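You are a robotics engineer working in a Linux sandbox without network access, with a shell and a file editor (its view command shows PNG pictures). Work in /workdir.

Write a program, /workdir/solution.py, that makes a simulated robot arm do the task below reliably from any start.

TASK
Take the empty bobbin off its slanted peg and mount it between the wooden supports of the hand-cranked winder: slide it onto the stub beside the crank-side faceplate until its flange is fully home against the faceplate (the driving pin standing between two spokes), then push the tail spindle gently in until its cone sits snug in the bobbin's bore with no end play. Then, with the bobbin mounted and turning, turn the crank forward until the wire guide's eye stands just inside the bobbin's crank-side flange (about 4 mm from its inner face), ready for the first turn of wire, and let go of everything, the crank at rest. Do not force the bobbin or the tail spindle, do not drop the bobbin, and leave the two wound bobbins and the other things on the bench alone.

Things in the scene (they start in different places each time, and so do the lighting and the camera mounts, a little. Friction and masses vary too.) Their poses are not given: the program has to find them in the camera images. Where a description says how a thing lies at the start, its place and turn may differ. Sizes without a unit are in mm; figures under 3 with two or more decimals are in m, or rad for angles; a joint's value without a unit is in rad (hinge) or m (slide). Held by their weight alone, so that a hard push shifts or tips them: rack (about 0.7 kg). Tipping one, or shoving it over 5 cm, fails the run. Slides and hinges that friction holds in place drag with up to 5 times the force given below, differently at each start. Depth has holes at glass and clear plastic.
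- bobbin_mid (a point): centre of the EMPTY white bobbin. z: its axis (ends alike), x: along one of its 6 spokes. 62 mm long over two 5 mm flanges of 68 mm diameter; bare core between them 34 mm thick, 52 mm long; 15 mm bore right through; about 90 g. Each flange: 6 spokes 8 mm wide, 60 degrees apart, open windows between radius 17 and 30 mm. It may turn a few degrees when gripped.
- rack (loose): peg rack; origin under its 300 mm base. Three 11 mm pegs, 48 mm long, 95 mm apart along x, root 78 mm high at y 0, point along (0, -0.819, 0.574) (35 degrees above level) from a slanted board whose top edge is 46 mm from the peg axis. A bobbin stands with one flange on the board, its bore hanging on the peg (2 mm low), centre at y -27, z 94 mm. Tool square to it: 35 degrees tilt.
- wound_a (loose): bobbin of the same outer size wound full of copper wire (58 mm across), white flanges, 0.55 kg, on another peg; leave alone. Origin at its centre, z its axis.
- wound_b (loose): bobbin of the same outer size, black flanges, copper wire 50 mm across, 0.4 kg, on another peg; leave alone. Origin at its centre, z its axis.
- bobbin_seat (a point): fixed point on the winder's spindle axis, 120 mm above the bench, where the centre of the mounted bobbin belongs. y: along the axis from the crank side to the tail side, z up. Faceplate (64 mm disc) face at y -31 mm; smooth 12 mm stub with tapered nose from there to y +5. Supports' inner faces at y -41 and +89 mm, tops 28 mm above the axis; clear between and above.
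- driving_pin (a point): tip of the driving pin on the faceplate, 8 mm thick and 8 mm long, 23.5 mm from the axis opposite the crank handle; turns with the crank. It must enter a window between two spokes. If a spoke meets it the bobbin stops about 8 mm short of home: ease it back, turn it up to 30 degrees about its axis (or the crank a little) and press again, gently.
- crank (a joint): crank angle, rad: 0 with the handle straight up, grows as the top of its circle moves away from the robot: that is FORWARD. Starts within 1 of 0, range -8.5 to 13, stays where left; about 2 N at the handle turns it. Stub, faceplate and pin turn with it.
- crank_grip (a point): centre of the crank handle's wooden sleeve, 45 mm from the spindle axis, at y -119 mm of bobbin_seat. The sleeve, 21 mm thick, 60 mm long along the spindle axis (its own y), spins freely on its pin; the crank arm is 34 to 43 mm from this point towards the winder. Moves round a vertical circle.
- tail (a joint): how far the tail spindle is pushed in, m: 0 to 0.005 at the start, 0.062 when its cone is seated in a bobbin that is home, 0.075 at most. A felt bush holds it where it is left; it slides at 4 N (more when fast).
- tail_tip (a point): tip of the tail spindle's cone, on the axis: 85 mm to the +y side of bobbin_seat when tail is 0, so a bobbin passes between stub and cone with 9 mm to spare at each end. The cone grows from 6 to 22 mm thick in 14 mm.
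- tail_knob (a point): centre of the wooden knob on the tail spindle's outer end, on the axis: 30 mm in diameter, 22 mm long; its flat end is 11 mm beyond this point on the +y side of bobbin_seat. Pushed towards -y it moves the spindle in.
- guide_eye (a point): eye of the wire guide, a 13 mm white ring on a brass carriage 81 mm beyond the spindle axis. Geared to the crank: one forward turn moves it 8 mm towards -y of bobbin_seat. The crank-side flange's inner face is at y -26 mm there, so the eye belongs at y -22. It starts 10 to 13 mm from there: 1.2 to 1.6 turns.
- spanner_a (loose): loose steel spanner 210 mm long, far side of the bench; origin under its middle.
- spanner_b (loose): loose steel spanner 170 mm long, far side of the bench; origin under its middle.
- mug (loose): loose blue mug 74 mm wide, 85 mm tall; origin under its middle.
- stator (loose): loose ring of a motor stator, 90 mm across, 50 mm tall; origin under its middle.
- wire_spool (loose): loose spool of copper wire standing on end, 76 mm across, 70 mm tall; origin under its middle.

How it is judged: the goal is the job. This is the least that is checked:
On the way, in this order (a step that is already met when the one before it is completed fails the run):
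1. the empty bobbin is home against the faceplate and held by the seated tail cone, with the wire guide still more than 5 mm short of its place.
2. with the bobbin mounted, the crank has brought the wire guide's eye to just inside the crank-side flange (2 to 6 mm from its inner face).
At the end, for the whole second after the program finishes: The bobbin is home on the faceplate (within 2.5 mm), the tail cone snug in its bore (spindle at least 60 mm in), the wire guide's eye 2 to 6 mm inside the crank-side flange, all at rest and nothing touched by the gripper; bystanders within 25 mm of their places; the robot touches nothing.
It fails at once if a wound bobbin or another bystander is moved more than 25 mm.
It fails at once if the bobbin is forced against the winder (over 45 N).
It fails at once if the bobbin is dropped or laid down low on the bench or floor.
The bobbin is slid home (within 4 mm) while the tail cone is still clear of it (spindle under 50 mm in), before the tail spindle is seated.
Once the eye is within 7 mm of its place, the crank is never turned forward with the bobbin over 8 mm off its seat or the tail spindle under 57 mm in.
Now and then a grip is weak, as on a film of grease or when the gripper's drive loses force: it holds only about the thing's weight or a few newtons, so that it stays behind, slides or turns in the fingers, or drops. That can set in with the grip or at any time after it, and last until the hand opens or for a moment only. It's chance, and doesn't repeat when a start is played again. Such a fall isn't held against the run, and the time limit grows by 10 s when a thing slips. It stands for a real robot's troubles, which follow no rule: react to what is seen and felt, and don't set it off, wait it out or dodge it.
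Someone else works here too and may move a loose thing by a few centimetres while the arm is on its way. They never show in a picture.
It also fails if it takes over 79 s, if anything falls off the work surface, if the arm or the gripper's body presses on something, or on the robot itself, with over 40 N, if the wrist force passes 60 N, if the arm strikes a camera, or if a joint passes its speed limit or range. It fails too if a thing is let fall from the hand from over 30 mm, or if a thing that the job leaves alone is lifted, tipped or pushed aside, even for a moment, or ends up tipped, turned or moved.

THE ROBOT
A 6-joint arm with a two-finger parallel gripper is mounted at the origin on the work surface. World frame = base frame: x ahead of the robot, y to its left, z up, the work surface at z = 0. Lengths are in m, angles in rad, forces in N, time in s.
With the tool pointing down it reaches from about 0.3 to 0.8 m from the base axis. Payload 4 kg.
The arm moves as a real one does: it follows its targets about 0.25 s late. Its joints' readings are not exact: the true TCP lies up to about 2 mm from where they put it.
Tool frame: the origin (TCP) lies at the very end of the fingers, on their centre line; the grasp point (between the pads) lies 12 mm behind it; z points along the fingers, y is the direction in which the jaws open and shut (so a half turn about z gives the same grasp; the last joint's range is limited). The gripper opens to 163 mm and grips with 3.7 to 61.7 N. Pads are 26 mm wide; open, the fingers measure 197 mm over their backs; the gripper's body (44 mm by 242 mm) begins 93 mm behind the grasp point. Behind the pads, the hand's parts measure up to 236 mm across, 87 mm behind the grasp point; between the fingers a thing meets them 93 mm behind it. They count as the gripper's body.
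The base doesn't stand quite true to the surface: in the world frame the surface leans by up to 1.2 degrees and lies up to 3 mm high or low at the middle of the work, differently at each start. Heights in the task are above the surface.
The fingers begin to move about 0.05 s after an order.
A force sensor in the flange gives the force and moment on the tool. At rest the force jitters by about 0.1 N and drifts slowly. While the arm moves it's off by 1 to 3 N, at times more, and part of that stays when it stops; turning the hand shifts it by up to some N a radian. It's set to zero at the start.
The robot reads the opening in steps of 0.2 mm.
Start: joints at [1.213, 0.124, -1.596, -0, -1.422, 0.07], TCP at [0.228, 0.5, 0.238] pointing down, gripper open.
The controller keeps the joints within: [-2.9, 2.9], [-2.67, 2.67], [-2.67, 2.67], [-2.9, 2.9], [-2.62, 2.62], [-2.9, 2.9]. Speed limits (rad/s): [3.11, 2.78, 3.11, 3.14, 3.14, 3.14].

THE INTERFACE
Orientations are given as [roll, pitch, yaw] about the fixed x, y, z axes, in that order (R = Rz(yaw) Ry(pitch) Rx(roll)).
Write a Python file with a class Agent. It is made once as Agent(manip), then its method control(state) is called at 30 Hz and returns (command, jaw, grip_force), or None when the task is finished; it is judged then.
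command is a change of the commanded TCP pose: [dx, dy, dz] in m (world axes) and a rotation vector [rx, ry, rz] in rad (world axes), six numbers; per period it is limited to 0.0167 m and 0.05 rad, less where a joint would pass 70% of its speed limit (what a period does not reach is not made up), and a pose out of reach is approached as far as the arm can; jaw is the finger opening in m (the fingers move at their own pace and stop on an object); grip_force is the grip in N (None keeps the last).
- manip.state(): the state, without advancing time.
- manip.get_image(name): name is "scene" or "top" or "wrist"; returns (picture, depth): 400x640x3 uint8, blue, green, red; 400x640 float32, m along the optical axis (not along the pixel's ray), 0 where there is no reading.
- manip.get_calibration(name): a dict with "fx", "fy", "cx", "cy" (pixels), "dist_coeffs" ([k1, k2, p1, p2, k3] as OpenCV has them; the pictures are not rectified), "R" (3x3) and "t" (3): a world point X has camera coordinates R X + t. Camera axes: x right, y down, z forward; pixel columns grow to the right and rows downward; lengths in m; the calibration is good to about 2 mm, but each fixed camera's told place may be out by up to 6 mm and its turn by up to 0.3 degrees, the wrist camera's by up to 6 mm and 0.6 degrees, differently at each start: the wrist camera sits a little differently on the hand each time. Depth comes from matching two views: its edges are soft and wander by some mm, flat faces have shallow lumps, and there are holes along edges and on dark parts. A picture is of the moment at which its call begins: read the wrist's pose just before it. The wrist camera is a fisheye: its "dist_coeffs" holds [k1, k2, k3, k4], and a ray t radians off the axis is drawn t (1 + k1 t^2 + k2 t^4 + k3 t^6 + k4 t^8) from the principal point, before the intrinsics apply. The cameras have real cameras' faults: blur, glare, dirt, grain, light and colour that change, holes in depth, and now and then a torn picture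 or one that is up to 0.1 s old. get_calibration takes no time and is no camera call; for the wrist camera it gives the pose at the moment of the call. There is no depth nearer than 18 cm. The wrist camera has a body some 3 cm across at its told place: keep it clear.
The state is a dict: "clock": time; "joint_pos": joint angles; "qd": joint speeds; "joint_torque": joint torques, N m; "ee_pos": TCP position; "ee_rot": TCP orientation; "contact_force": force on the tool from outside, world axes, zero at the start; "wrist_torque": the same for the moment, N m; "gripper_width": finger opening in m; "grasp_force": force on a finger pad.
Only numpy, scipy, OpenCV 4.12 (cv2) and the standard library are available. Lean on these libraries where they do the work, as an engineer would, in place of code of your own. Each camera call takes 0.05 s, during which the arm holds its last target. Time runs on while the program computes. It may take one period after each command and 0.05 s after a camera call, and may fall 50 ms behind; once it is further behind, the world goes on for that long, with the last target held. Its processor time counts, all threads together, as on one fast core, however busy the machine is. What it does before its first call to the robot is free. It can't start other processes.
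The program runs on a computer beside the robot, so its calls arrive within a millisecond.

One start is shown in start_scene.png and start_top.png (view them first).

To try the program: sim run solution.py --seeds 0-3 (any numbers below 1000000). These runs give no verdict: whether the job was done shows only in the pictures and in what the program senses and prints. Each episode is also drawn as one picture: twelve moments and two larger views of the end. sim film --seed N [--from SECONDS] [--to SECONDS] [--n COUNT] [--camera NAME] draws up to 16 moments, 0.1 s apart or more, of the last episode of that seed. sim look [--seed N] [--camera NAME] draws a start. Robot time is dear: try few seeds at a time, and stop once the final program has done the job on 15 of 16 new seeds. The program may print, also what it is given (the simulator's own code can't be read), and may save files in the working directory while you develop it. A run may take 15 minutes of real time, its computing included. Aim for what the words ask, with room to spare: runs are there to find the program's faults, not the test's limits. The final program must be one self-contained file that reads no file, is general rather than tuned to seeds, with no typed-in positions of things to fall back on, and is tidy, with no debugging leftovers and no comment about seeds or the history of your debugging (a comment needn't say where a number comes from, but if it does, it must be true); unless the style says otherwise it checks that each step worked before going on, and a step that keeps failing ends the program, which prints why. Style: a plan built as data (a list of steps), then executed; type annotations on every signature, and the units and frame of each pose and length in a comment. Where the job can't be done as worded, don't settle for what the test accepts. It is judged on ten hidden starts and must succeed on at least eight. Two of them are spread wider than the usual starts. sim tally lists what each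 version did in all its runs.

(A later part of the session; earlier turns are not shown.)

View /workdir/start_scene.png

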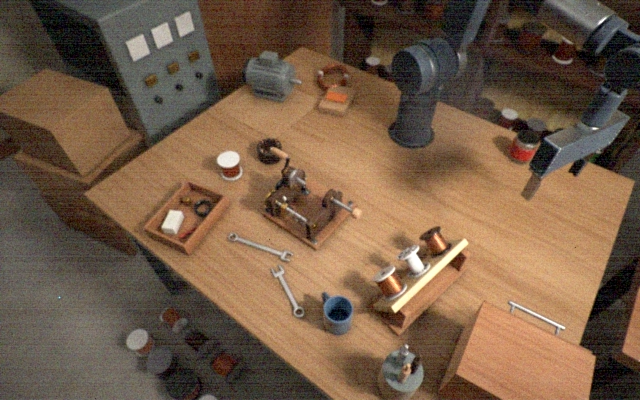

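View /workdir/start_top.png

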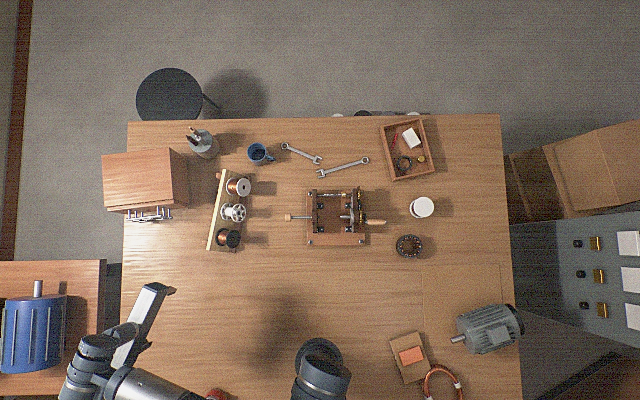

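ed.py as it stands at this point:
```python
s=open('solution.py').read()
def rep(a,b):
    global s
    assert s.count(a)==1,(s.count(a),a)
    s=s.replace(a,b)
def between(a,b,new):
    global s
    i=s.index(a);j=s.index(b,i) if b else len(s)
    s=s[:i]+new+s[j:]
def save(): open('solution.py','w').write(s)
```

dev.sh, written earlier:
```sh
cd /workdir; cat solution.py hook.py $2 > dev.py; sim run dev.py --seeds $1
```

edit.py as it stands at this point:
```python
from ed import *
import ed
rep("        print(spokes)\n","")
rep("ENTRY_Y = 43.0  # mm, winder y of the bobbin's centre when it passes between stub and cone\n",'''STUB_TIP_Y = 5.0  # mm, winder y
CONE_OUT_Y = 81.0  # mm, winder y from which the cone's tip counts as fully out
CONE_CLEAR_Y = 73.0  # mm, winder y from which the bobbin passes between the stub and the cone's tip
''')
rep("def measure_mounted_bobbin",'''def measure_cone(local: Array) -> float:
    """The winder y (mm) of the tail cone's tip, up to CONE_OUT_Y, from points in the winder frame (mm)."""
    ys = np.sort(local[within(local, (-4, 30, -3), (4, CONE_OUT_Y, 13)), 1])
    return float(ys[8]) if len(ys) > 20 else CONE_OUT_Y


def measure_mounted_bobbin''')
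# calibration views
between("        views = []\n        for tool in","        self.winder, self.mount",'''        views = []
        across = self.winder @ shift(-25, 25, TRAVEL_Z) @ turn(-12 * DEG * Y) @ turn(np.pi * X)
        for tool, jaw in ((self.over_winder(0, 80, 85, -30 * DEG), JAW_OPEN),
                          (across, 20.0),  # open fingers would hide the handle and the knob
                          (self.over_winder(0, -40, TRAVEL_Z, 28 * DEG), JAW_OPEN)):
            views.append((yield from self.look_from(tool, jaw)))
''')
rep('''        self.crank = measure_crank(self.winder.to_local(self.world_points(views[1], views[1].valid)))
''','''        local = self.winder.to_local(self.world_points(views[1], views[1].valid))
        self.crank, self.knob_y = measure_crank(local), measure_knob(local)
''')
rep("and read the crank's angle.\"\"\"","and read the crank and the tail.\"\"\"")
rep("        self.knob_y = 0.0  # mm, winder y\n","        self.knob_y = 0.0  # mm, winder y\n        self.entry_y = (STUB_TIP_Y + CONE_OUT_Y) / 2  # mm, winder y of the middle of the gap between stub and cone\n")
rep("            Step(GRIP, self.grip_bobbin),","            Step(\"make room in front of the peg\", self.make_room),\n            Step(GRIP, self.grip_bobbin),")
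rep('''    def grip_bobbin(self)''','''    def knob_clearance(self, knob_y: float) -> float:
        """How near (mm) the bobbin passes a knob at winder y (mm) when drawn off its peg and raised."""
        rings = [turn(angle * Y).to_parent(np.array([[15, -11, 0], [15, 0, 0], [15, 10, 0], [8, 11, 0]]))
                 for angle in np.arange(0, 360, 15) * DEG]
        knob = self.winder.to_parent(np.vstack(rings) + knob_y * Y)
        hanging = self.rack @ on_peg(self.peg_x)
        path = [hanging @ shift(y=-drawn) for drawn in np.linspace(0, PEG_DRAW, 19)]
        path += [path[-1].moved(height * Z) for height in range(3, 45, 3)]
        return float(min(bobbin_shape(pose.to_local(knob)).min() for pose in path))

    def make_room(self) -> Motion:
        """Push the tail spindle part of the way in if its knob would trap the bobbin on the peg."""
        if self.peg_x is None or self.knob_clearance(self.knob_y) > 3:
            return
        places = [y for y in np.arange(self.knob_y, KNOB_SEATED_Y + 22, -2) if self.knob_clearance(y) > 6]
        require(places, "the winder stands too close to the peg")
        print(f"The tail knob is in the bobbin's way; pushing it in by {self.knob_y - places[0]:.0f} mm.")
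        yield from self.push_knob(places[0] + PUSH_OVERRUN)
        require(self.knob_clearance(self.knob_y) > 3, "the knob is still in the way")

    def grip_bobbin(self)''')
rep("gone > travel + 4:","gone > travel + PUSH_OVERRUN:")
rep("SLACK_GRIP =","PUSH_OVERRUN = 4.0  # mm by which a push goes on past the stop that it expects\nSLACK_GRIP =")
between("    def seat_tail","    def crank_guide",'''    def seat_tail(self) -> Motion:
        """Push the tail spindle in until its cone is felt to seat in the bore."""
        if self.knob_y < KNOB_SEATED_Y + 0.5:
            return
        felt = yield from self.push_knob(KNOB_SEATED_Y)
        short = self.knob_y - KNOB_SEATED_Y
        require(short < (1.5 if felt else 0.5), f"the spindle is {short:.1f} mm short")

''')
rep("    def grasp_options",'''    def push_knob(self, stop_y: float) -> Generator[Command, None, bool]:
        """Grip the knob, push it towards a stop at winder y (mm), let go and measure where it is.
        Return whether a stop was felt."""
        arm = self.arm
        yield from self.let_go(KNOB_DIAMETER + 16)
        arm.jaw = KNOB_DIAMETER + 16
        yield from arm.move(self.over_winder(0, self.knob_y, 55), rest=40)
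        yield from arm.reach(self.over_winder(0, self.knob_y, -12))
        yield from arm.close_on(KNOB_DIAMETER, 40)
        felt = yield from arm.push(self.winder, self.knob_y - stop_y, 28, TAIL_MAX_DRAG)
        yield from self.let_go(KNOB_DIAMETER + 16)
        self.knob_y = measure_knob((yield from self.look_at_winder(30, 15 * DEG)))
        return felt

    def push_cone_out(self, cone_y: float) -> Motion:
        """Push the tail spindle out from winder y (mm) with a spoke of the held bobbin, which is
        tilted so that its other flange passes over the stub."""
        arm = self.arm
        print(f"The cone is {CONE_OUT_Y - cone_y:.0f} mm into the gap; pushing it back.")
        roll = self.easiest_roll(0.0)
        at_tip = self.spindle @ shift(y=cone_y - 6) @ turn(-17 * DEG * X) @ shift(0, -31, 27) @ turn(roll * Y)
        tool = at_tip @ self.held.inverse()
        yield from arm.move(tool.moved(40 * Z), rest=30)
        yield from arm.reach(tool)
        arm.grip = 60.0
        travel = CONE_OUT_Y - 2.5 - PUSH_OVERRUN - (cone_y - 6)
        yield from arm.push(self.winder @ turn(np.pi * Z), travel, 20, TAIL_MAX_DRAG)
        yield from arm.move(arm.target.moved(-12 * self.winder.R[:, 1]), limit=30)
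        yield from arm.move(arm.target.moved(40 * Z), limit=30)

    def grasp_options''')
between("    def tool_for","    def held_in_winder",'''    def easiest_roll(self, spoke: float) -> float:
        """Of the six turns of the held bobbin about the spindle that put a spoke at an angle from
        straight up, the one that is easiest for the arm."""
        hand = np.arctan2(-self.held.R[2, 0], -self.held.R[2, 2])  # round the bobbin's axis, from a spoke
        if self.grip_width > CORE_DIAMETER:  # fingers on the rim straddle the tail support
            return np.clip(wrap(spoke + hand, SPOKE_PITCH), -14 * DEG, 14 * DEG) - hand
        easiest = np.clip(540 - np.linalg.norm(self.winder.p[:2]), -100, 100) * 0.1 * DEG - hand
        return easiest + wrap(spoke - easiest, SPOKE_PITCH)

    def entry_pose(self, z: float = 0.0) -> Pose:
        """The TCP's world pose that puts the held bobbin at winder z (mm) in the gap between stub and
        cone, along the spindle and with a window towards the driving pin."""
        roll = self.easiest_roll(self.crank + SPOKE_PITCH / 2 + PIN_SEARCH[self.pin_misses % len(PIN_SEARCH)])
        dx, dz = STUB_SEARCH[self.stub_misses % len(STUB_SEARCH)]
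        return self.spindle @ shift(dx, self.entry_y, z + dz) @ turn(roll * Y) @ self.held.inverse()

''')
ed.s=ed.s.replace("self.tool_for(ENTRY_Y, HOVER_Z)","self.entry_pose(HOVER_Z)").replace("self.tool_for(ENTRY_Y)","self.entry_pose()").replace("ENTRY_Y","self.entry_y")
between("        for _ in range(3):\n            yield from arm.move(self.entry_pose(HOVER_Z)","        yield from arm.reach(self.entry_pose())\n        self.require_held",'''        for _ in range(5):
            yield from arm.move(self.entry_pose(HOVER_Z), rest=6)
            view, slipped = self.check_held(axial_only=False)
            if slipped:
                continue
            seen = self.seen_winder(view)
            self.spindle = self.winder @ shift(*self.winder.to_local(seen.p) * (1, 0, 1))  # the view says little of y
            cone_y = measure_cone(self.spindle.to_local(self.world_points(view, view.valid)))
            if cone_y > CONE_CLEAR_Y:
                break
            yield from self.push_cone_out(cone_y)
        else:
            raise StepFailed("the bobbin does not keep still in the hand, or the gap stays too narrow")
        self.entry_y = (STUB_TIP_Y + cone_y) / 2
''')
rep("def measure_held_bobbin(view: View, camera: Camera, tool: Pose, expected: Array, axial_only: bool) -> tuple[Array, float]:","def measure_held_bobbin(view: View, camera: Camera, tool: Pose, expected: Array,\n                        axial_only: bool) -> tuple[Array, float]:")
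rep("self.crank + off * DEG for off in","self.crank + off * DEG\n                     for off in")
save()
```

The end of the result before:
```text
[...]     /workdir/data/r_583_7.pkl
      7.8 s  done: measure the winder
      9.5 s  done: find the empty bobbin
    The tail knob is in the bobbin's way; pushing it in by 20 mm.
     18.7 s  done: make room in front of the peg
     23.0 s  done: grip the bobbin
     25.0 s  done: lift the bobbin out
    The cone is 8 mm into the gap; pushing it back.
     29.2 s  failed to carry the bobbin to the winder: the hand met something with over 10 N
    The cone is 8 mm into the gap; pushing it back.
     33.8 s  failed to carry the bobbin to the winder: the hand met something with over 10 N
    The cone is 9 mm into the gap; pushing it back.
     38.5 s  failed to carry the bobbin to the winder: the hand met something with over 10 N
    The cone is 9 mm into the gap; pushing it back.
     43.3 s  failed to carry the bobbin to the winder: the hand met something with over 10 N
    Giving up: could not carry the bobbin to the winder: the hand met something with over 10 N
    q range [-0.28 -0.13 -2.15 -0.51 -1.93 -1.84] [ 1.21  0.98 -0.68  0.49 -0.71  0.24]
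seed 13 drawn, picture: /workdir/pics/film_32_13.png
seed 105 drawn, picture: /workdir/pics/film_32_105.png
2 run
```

```bash
cd /workdir && cat lg.py; python3 lg.py data/r_448_-78.pkl 24 28.5 3; sim film --seed 105 --from 25.5 --to 28 --n 8 --camera scene
```

View /workdir/pics/film_32_105.png

```text
from u import *
import sys
np.set_printoptions(precision=1)
d=pickle.load(open(sys.argv[1],'rb'));L=d['log'];R,p=d['winder']
for r in L[(L[:,0]>float(sys.argv[2]))&(L[:,0]<float(sys.argv[3]))][::int(sys.argv[4])]:
    print('%.2f'%r[0],(r[1:4]-p)@R,(r[4:7]-r[1:4])@R,'F',r[10:13]@R,r[13:15])
24.02 [ 14.2 221.2  53.7] [-0.7 -0.2 40.8] F [ 0.  -0.3 -1.6] [33.6 35. ]
24.12 [ 14.3 221.5  71.9] [-1.2 -3.2 22.9] F [-0.5 -0.5 -2. ] [33.6 35. ]
24.23 [ 14.4 221.5  84.3] [ -2.9 -16.5   8.4] F [-0.1  0.2 -0.6] [33.6 35. ]
24.32 [ 14.9 218.1  89.9] [ -5.9 -34.8  -0.7] F [ 0.3  0.1 -1.6] [33.6 35. ]
24.43 [ 13.4 209.3  92.2] [ -7.4 -53.1  -7.2] F [ 0.3  0.7 -1.8] [33.6 35. ]
24.52 [ 11.5 193.   91.2] [ -8.9 -66.2 -10.9] F [ 0.2  0.8 -1.1] [33.6 35. ]
24.62 [  8.6 170.1  88.9] [ -9.3 -72.3 -13.2] F [ 0.1  0.7 -1.6] [33.6 35. ]
24.73 [  5.6 143.5  86. ] [ -9.3 -71.3 -14.3] F [ 0.1 -0.6 -0.5] [33.6 35. ]
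24.82 [  2.5 115.8  80.9] [ -8.4 -62.7 -12.2] F [-0.4 -1.1 -0.3] [33.6 35. ]
24.93 [-1.3 89.5 77.1] [ -5.7 -46.3 -10.1] F [ 0.6 -1.5 -0.8] [33.6 35. ]
25.02 [-3.3 68.  73.6] [ -3.8 -25.5  -6.6] F [ 0.6 -2.5  0.8] [33.6 35. ]
25.12 [-4.8 53.4 70.4] [ -2.2 -10.9  -3.4] F [ 1.2 -3.3  1. ] [33.6 35. ]
25.23 [-6.1 46.  68.6] [-0.9 -3.5 -1.7] F [ 0.5 -3.   0.4] [33.6 35. ]
25.32 [-6.8 43.6 68.3] [-0.3 -1.2 -1.4] F [ 0.4 -2.8  0.6] [33.6 35. ]
25.43 [-6.9 43.3 68.4] [-0.2 -0.8 -1.4] F [ 0.5 -2.2  0.7] [33.6 35. ]
25.52 [-6.9 43.3 68.2] [-0.2 -0.8 -1.2] F [ 0.3 -1.7  0.8] [33.6 35. ]
25.62 [-7.  43.1 67.8] [-0.1 -0.6 -0.9] F [ 0.4 -2.   0.6] [33.6 35. ]
25.73 [-7.  42.9 67.5] [-0.  -0.4 -0.6] F [ 0.6 -2.2  0.7] [33.6 35. ]
25.93 [-7.  42.7 67.4] [-0.2 -1.6 -1.3] F [ 0.8 -2.3  0.7] [33.6 35. ]
26.02 [-7.  42.4 67.3] [-0.6 -4.1 -3. ] F [ 0.7 -2.2  0.6] [33.6 35. ]
26.12 [-5.9 39.1 67.9] [-1.9 -2.9 -5. ] F [ 0.7 -2.2  0.4] [33.6 35. ]
26.23 [-5.6 37.7 67.3] [-2.2 -1.6 -4.4] F [ 0.6 -2.1  0.6] [33.6 35. ]
26.32 [-6.5 37.7 65. ] [-1.4 -1.6 -2.1] F [ 0.8 -1.6  0.3] [33.6 35. ]
26.43 [-6.7 37.5 63.6] [-1.1 -1.5 -0.7] F [ 0.9 -1.6 -0.5] [33.6 35. ]
26.52 [-6.8 36.6 63.6] [-1.1 -0.6 -0.7] F [ 1.3 -1.2  0. ] [33.6 35. ]
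26.62 [-7.1 36.1 63.8] [-0.8 -0.  -0.9] F [ 1.3 -1.3 -0.2] [33.6 35. ]
26.73 [-7.4 35.9 63.8] [-0.5  0.2 -5.7] F [ 1.  -1.2 -0.6] [33.6 35. ]
26.82 [-7.7 35.9 63.3] [ -0.1   0.2 -16.2] F [ 1.2 -1.3 -0.2] [33.6 35. ]
26.93 [-8.1 35.9 60.3] [  0.5   0.2 -25.8] F [ 0.8 -1.1  0.3] [33.6 35. ]
27.02 [-7.7 36.  52.3] [  0.1   0.1 -27.3] F [ 0.9 -1.3  0.5] [33.6 35. ]
27.12 [-7.9 35.9 41.9] [  0.4   0.2 -19. ] F [ 1.  -1.4  0.1] [33.6 35. ]
27.23 [-8.7 34.6 33.9] [0. 0. 0.] F [ 2.9 -4.6  9.9] [33.6 35. ]
27.32 [-9.6 33.1 32.1] [1.5 0.2 5.6] F [ -1.2 -13.1  28.2] [33.6 35. ]
27.43 [-8.8 33.2 31.8] [0.7 0.1 5.8] F [  0.9 -12.3  15. ] [33.6 35. ]
27.52 [-8.6 33.6 32.6] [ 0.5 -0.3  5. ] F [ 0.7 -3.5  2.1] [33.6 35. ]
27.62 [-8.4 34.3 33.6] [ 0.3 -1.   4. ] F [ 0.8 -2.   0.1] [33.6 35. ]
27.73 [-8.7 34.2 35. ] [ 0.6 -1.   5.5] F [ 0.4 -1.1 -0.6] [33.6 35. ]
27.82 [-9.2 33.8 36.2] [ 1.  -0.5 15.9] F [ 0.9 -1.1 -0.4] [33.6 35. ]
27.93 [-9.5 33.4 39.4] [ 1.3 -0.2 25.6] F [ 0.7 -1.5 -0.9] [33.6 35. ]
28.02 [-9.  33.4 47.3] [ 0.9 -0.1 23.8] F [ 0.9 -1.2 -1.4] [33.6 35. ]
28.12 [-8.  33.6 57.7] [ 0.1  1.5 12.5] F [ 1.  -1.3 -1.1] [33.6 35. ]
28.23 [-7.2 34.  65.2] [-0.3  4.8  3.2] F [ 0.8 -1.7 -0.5] [33.6 35. ]
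28.32 [-7.9 36.3 67.2] [ 0.7  5.2 -0.2] F [ 1.3 -1.3  0.1] [33.6 35. ]
28.43 [-9.5 38.2 67.9] [ 2.3  3.6 -1.1] F [ 1.6 -1.1 -0.3] [33.6 35. ]
picture: /workdir/pics/part_3_105.png
```

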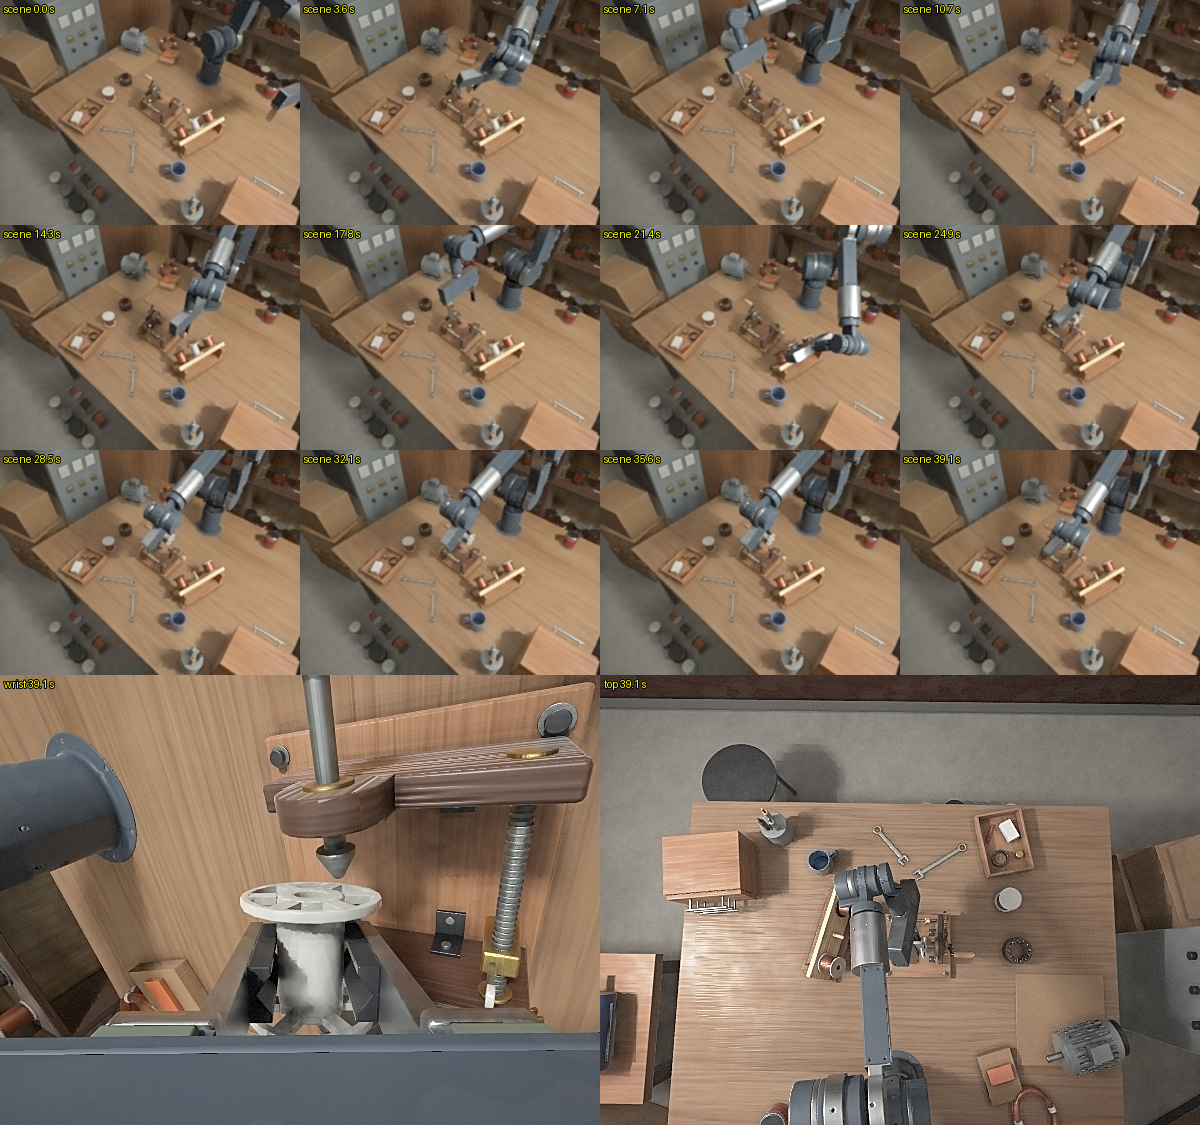

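```bash
cd /workdir && python3 lg.py data/r_448_-78.pkl 10 18 6; cat t16.py; cat hook.py
```

```text
10.01 [ -4.1 164.1  83.1] [  4.   28.5 -24.6] F [-0.3 -2.2  1.2] [89.6  0. ]
10.21 [ -4.1 184.5  63.5] [ 4.1 11.6 -8.5] F [-0.7 -0.5  0.6] [51.3  0. ]
10.41 [ -3.1 194.3  54.9] [3.1 1.9 0.1] F [-0.9  0.2  0. ] [46.2  0. ]
10.61 [ -0.4 195.2  56.1] [ 0.4  0.9 -3.9] F [-1.2 -0.1  0.4] [45.9  0. ]
10.81 [  1.4 196.   54.5] [ -1.4   0.2 -20.7] F [-1.3 -0.3 -0. ] [45.9  0. ]
11.01 [  1.9 196.6  40.9] [ -1.9  -0.4 -31.7] F [-1.3 -0.2  0.7] [45.9  0. ]
11.21 [  0.1 196.2  17. ] [ -0.1  -0.  -26.2] F [-0.9  0.5 -0.1] [45.9  0. ]
11.41 [ -0.3 196.1  -2.3] [ 0.3  0.1 -9.7] F [-1.1  0.2  0.7] [45.9  0. ]
11.61 [ -0.  196.2  -9.5] [ 0.  -0.  -2.5] F [-0.8  0.1  0.6] [45.9  0. ]
11.81 [  0.4 196.3 -10.6] [-0.4 -0.2 -1.4] F [0. 0. 0.] [45.9  0. ]
12.01 [  0.1 196.3 -11.4] [-0.1 -0.1 -0.6] F [-1.8  0.7  1.4] [29.7  8. ]
12.21 [  0.  196.3 -11.4] [-0.  0. -0.] F [-4.8 -0.5  7.5] [29. 40.]
12.41 [  0.  196.3 -11.4] [-0.1 -2.8  0.3] F [-4.7 -0.5  7.5] [29. 40.]
12.61 [  0.  196.3 -11.4] [-0.4 -8.4  0.8] F [-4.8  1.5  8.2] [29. 40.]
12.81 [ -0.  193.3 -11.3] [ -0.7 -11.    1.3] F [-3.  12.4  4.6] [29. 40.]
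13.01 [ -0.1 187.8 -11.2] [ -0.6 -11.1   1.1] F [ 2.9 12.4 -3.8] [29. 40.]
13.21 [ -0.  182.6 -11.2] [-0.5 -7.5  0.9] F [ 3.2 12.6 -4.5] [29. 40.]
13.41 [ -0.  179.6 -11.3] [-0.5 -6.1  0.8] F [ 0.7 12.1 -1.6] [29. 40.]
13.61 [  0.  177.7 -11.3] [-0.5 -5.9  0.8] F [-1.1 12.4  1.5] [29. 40.]
13.81 [  0.  176.1 -11.3] [-0.5 -5.8  0.8] F [-1.9 12.5  1.9] [29. 40.]
14.01 [  0.  174.5 -11.3] [-0.5 -5.8  0.9] F [-2.5 12.6  2.6] [29. 40.]
14.21 [  0.  172.9 -11.3] [-0.6 -5.8  0.9] F [-2.4 12.3  2.6] [29. 40.]
14.41 [  0.  171.3 -11.3] [-0.6 -5.8  0.9] F [-1.9 12.5  1.5] [29. 40.]
14.61 [  0.  169.7 -11.3] [-0.6 -5.8  0.9] F [-1.6 12.1  0.9] [29. 40.]
14.81 [  0.  168.1 -11.3] [-0.6 -5.8  0.9] F [-2.  12.6  1.3] [29. 40.]
15.01 [  0.1 166.5 -11.3] [-0.7 -5.9  0.9] F [-2.  12.3  1.7] [29. 40.]
15.21 [  0.1 165.7 -11.3] [-0.   0.6  0. ] F [-2.  11.8  1.7] [29. 40.]
15.41 [  0.  165.7 -11.4] [0.  0.6 0.1] F [-0.5  0.9  1.4] [29.7  4. ]
15.61 [ -0.2 165.7 -11.7] [0.2 0.6 0.4] F [ 0.2  0.3 -0.1] [38.7  0. ]
15.81 [ -0.9 165.7 -11.9] [ 0.9  0.5 16.9] F [-0.3 -0.  -0.2] [45.9  0. ]
16.01 [ -2.  165.5  -1.8] [ 2.1  0.8 47.8] F [-0.1 -0.1 -1.7] [45.9  0. ]
16.21 [  0.5 166.3  33.5] [-0.5 -0.  40.8] F [-0.2  0.1 -0.6] [45.9  0. ]
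16.41 [  1.8 166.7  64.3] [  0.1 -16.9  14.4] F [-0.1  0.1 -0.5] [55.4  0. ]
16.61 [  1.  155.6  74.6] [  6.  -53.   14.5] F [-0.6  1.7 -0.7] [93.3  0. ]
16.81 [  4.9 118.6  85.3] [  7.6 -65.7  14.6] F [-0.   1.  -0.5] [132.7   0. ]
17.01 [10.9 71.8 97.5] [  4.1 -41.8   7.5] F [-0.1 -0.3  0.7] [161.7   0. ]
17.21 [ 14.3  40.4 103.2] [  0.7 -10.4   1.8] F [ 0.1 -2.1  0.3] [163.1   0. ]
17.41 [ 14.6  32.9 105. ] [ 0.4 -2.9 -0. ] F [-0.  -0.9 -0. ] [163.1   0. ]
17.61 [ 14.9  31.3 105.5] [ 0.1 -1.3 -0.5] F [-0.1 -0.8  0.2] [163.1   0. ]
17.81 [ 15.   30.5 105.3] [ 0.1  0.2 -0.5] F [-0.3 -0.5  0.5] [163.1   0. ]
from ld import *
import glob
for f in sorted(glob.glob('old/r_*')):
  d,V,cams=load(f);W=Pose(*d['winder']);M=Pose(*d['views'][-1]['mount']);r=[]
  for i,v in enumerate(V):
    t=W.to_local(d['views'][i]['tool'][1])
    if abs(d['views'][i]['width']-34)<2 and 50<t[2]<90 and abs(t[1]-43)<10:
      L=W.to_local((v.camera@M).to_parent(v.points[v.valid]));ys=np.sort(L[within(L,(-4,30,-3),(4,88,13)),1]);r.append((round(measure_cone(L),1),round(float(ys[8]),1)))
  L=W.to_local((V[2].camera@M).to_parent(V[2].points[V[2].valid]))
  print(f,r,round(measure_knob(L)-112,1))

# ---- dev logging
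import pickle, os, traceback, time as _t
np.set_printoptions(precision=2, suppress=True, linewidth=150)
_A = Agent; _take = Camera.take; _V = []
def _tk(self):
    v = _take(self); ag = _cur[0]
    _V.append(dict(name=self.name, t=ag.arm.clock, cam=(v.camera.R, v.camera.p), image=v.image, depth=v.points[..., 2].copy(), tool=(ag.arm.pose.R, ag.arm.pose.p), width=ag.arm.width,
      **{k:(getattr(ag,k).R,getattr(ag,k).p) for k in ('mount','winder','rack','held','bench')}))
    return v
Camera.take = _tk; _cur = []
class Agent(_A):
    def __init__(s, m):
        _cur.append(s); s._log = []; s._m=m; super().__init__(m)
    def control(s, st):
        try: r = super().control(st)
        except Exception: traceback.print_exc(); print(traceback.format_exc()); r = None
        a = s.arm
        s._log.append([a.clock, *a.pose.p, *a.target.p, *st['contact_force'], *a.force, a.width, a.pad_force, *st['joint_pos'], *st['wrist_torque']])
        if not hasattr(s,'_f'): s._f='/workdir/data/r_%d_%d.pkl'%tuple(np.round(s.winder.p[:2])); print(s._f); s._n=0
        if r is None or len(s._log)%150==0 or (np.linalg.norm(st['contact_force'])>42 and len(s._log)>s._n+10):
            L=np.array(s._log); s._n=len(s._log)
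            if r is None: print('q range', L[:,15:21].min(0), L[:,15:21].max(0))
            pickle.dump(dict(views=_V, log=L, winder=(s.winder.R, s.winder.p), cal={n:s._m.get_calibration(n) for n in ('top','wrist','scene')}), open(s._f, 'wb'))
        return r
```

```bash
cd /workdir && cat > edit.py <<'E'
from ed import *
import ed
rep('''    def push_cone_out(self, cone_y: float) -> Motion:
        """Push the tail spindle out from winder y (mm) with a spoke of the held bobbin, which is
        tilted so that its other flange passes over the stub."""
        arm = self.arm
''','''    def seen_cone(self, view: View) -> float:
        """The winder y (mm) from which on a wrist view shows the tail cone."""
        return measure_cone(self.spindle.to_local(self.world_points(view, view.valid)))

    def push_cone_out(self) -> Motion:
        """Push the tail spindle out with a spoke of the held bobbin, which is tilted so that its
        other flange passes over the stub."""
        arm = self.arm
        aside = arm.target.moved(-35 * self.winder.R[:, 1])  # from here the bobbin does not hide the tip
        cone_y = self.seen_cone((yield from self.look_from(aside, jaw=0)))
''')
rep('''            cone_y = measure_cone(self.spindle.to_local(self.world_points(view, view.valid)))
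''','''            cone_y = self.seen_cone(view)
''')
rep("self.push_cone_out(cone_y)","self.push_cone_out()")
save()
E
python3 edit.py && bash dev.sh 105,13
```

```text
seed 105: stopped at 79.00 s: out of time (79.0 s, 0.82 s of it while the program computed)
  peaks (forces smoothed over 0.04 s; joint_speed as a share of its limit): {'wrist_N': 18.71, 'joint_speed': 0.57}
  printed:
      0.0 s  done: survey the bench
    /workdir/data/r_448_-78.pkl
      7.7 s  done: measure the winder
      9.6 s  done: find the empty bobbin
    The tail knob is in the bobbin's way; pushing it in by 30 mm.
     18.0 s  done: make room in front of the peg
     22.3 s  done: grip the bobbin
     24.3 s  done: lift the bobbin out
    The cone is 26 mm into the gap; pushing it back.
    The cone is 24 mm into the gap; pushing it back.
    The cone is 22 mm into the gap; pushing it back.
    The cone is 21 mm into the gap; pushing it back.
    The cone is 19 mm into the gap; pushing it back.
     52.2 s  failed to carry the bobbin to the winder: the bobbin does not keep still in the hand, or the gap stays too narrow
    The cone is 18 mm into the gap; pushing it back.
    The cone is 18 mm into the gap; pushing it back.
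    The cone is 17 mm into the gap; pushing it back.
    The cone is 17 mm into the gap; pushing it back.
    The cone is 17 mm into the gap; pushing it back.
seed 13: ran (70.0 s, 0.32 s of it while the program computed)
  peaks (forces smoothed over 0.04 s; joint_speed as a share of its limit): {'wrist_N': 20.14, 'joint_speed': 0.57}
  printed:
      0.0 s  done: survey the bench
    /workdir/data/r_583_7.pkl
      7.8 s  done: measure the winder
      9.6 s  done: find the empty bobbin
    The tail knob is in the bobbin's way; pushing it in by 20 mm.
     18.7 s  done: make room in front of the peg
     23.0 s  done: grip the bobbin
     25.0 s  done: lift the bobbin out
    The cone is 20 mm into the gap; pushing it back.
     36.8 s  done: carry the bobbin to the winder
     40.4 s  done: slide the bobbin home
     42.9 s  done: let go of the bobbin
     52.2 s  done: seat the tail spindle
     64.8 s  done: crank the guide to its place
    The eye is 3.6 mm inside the flange.
     67.3 s  done: check the guide
    The bobbin is -0.8 mm from home, the tail spindle 0.6 mm from its seat.
     68.7 s  done: check the mounting
    q range [-0.28 -0.13 -2.15 -0.53 -1.93 -1.84] [ 1.21  0.98 -0.67  0.49 -0.7   0.24]
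seed 13 drawn, picture: /workdir/pics/film_34_13.png
seed 105 drawn, picture: /workdir/pics/film_34_105.png
2 run
```

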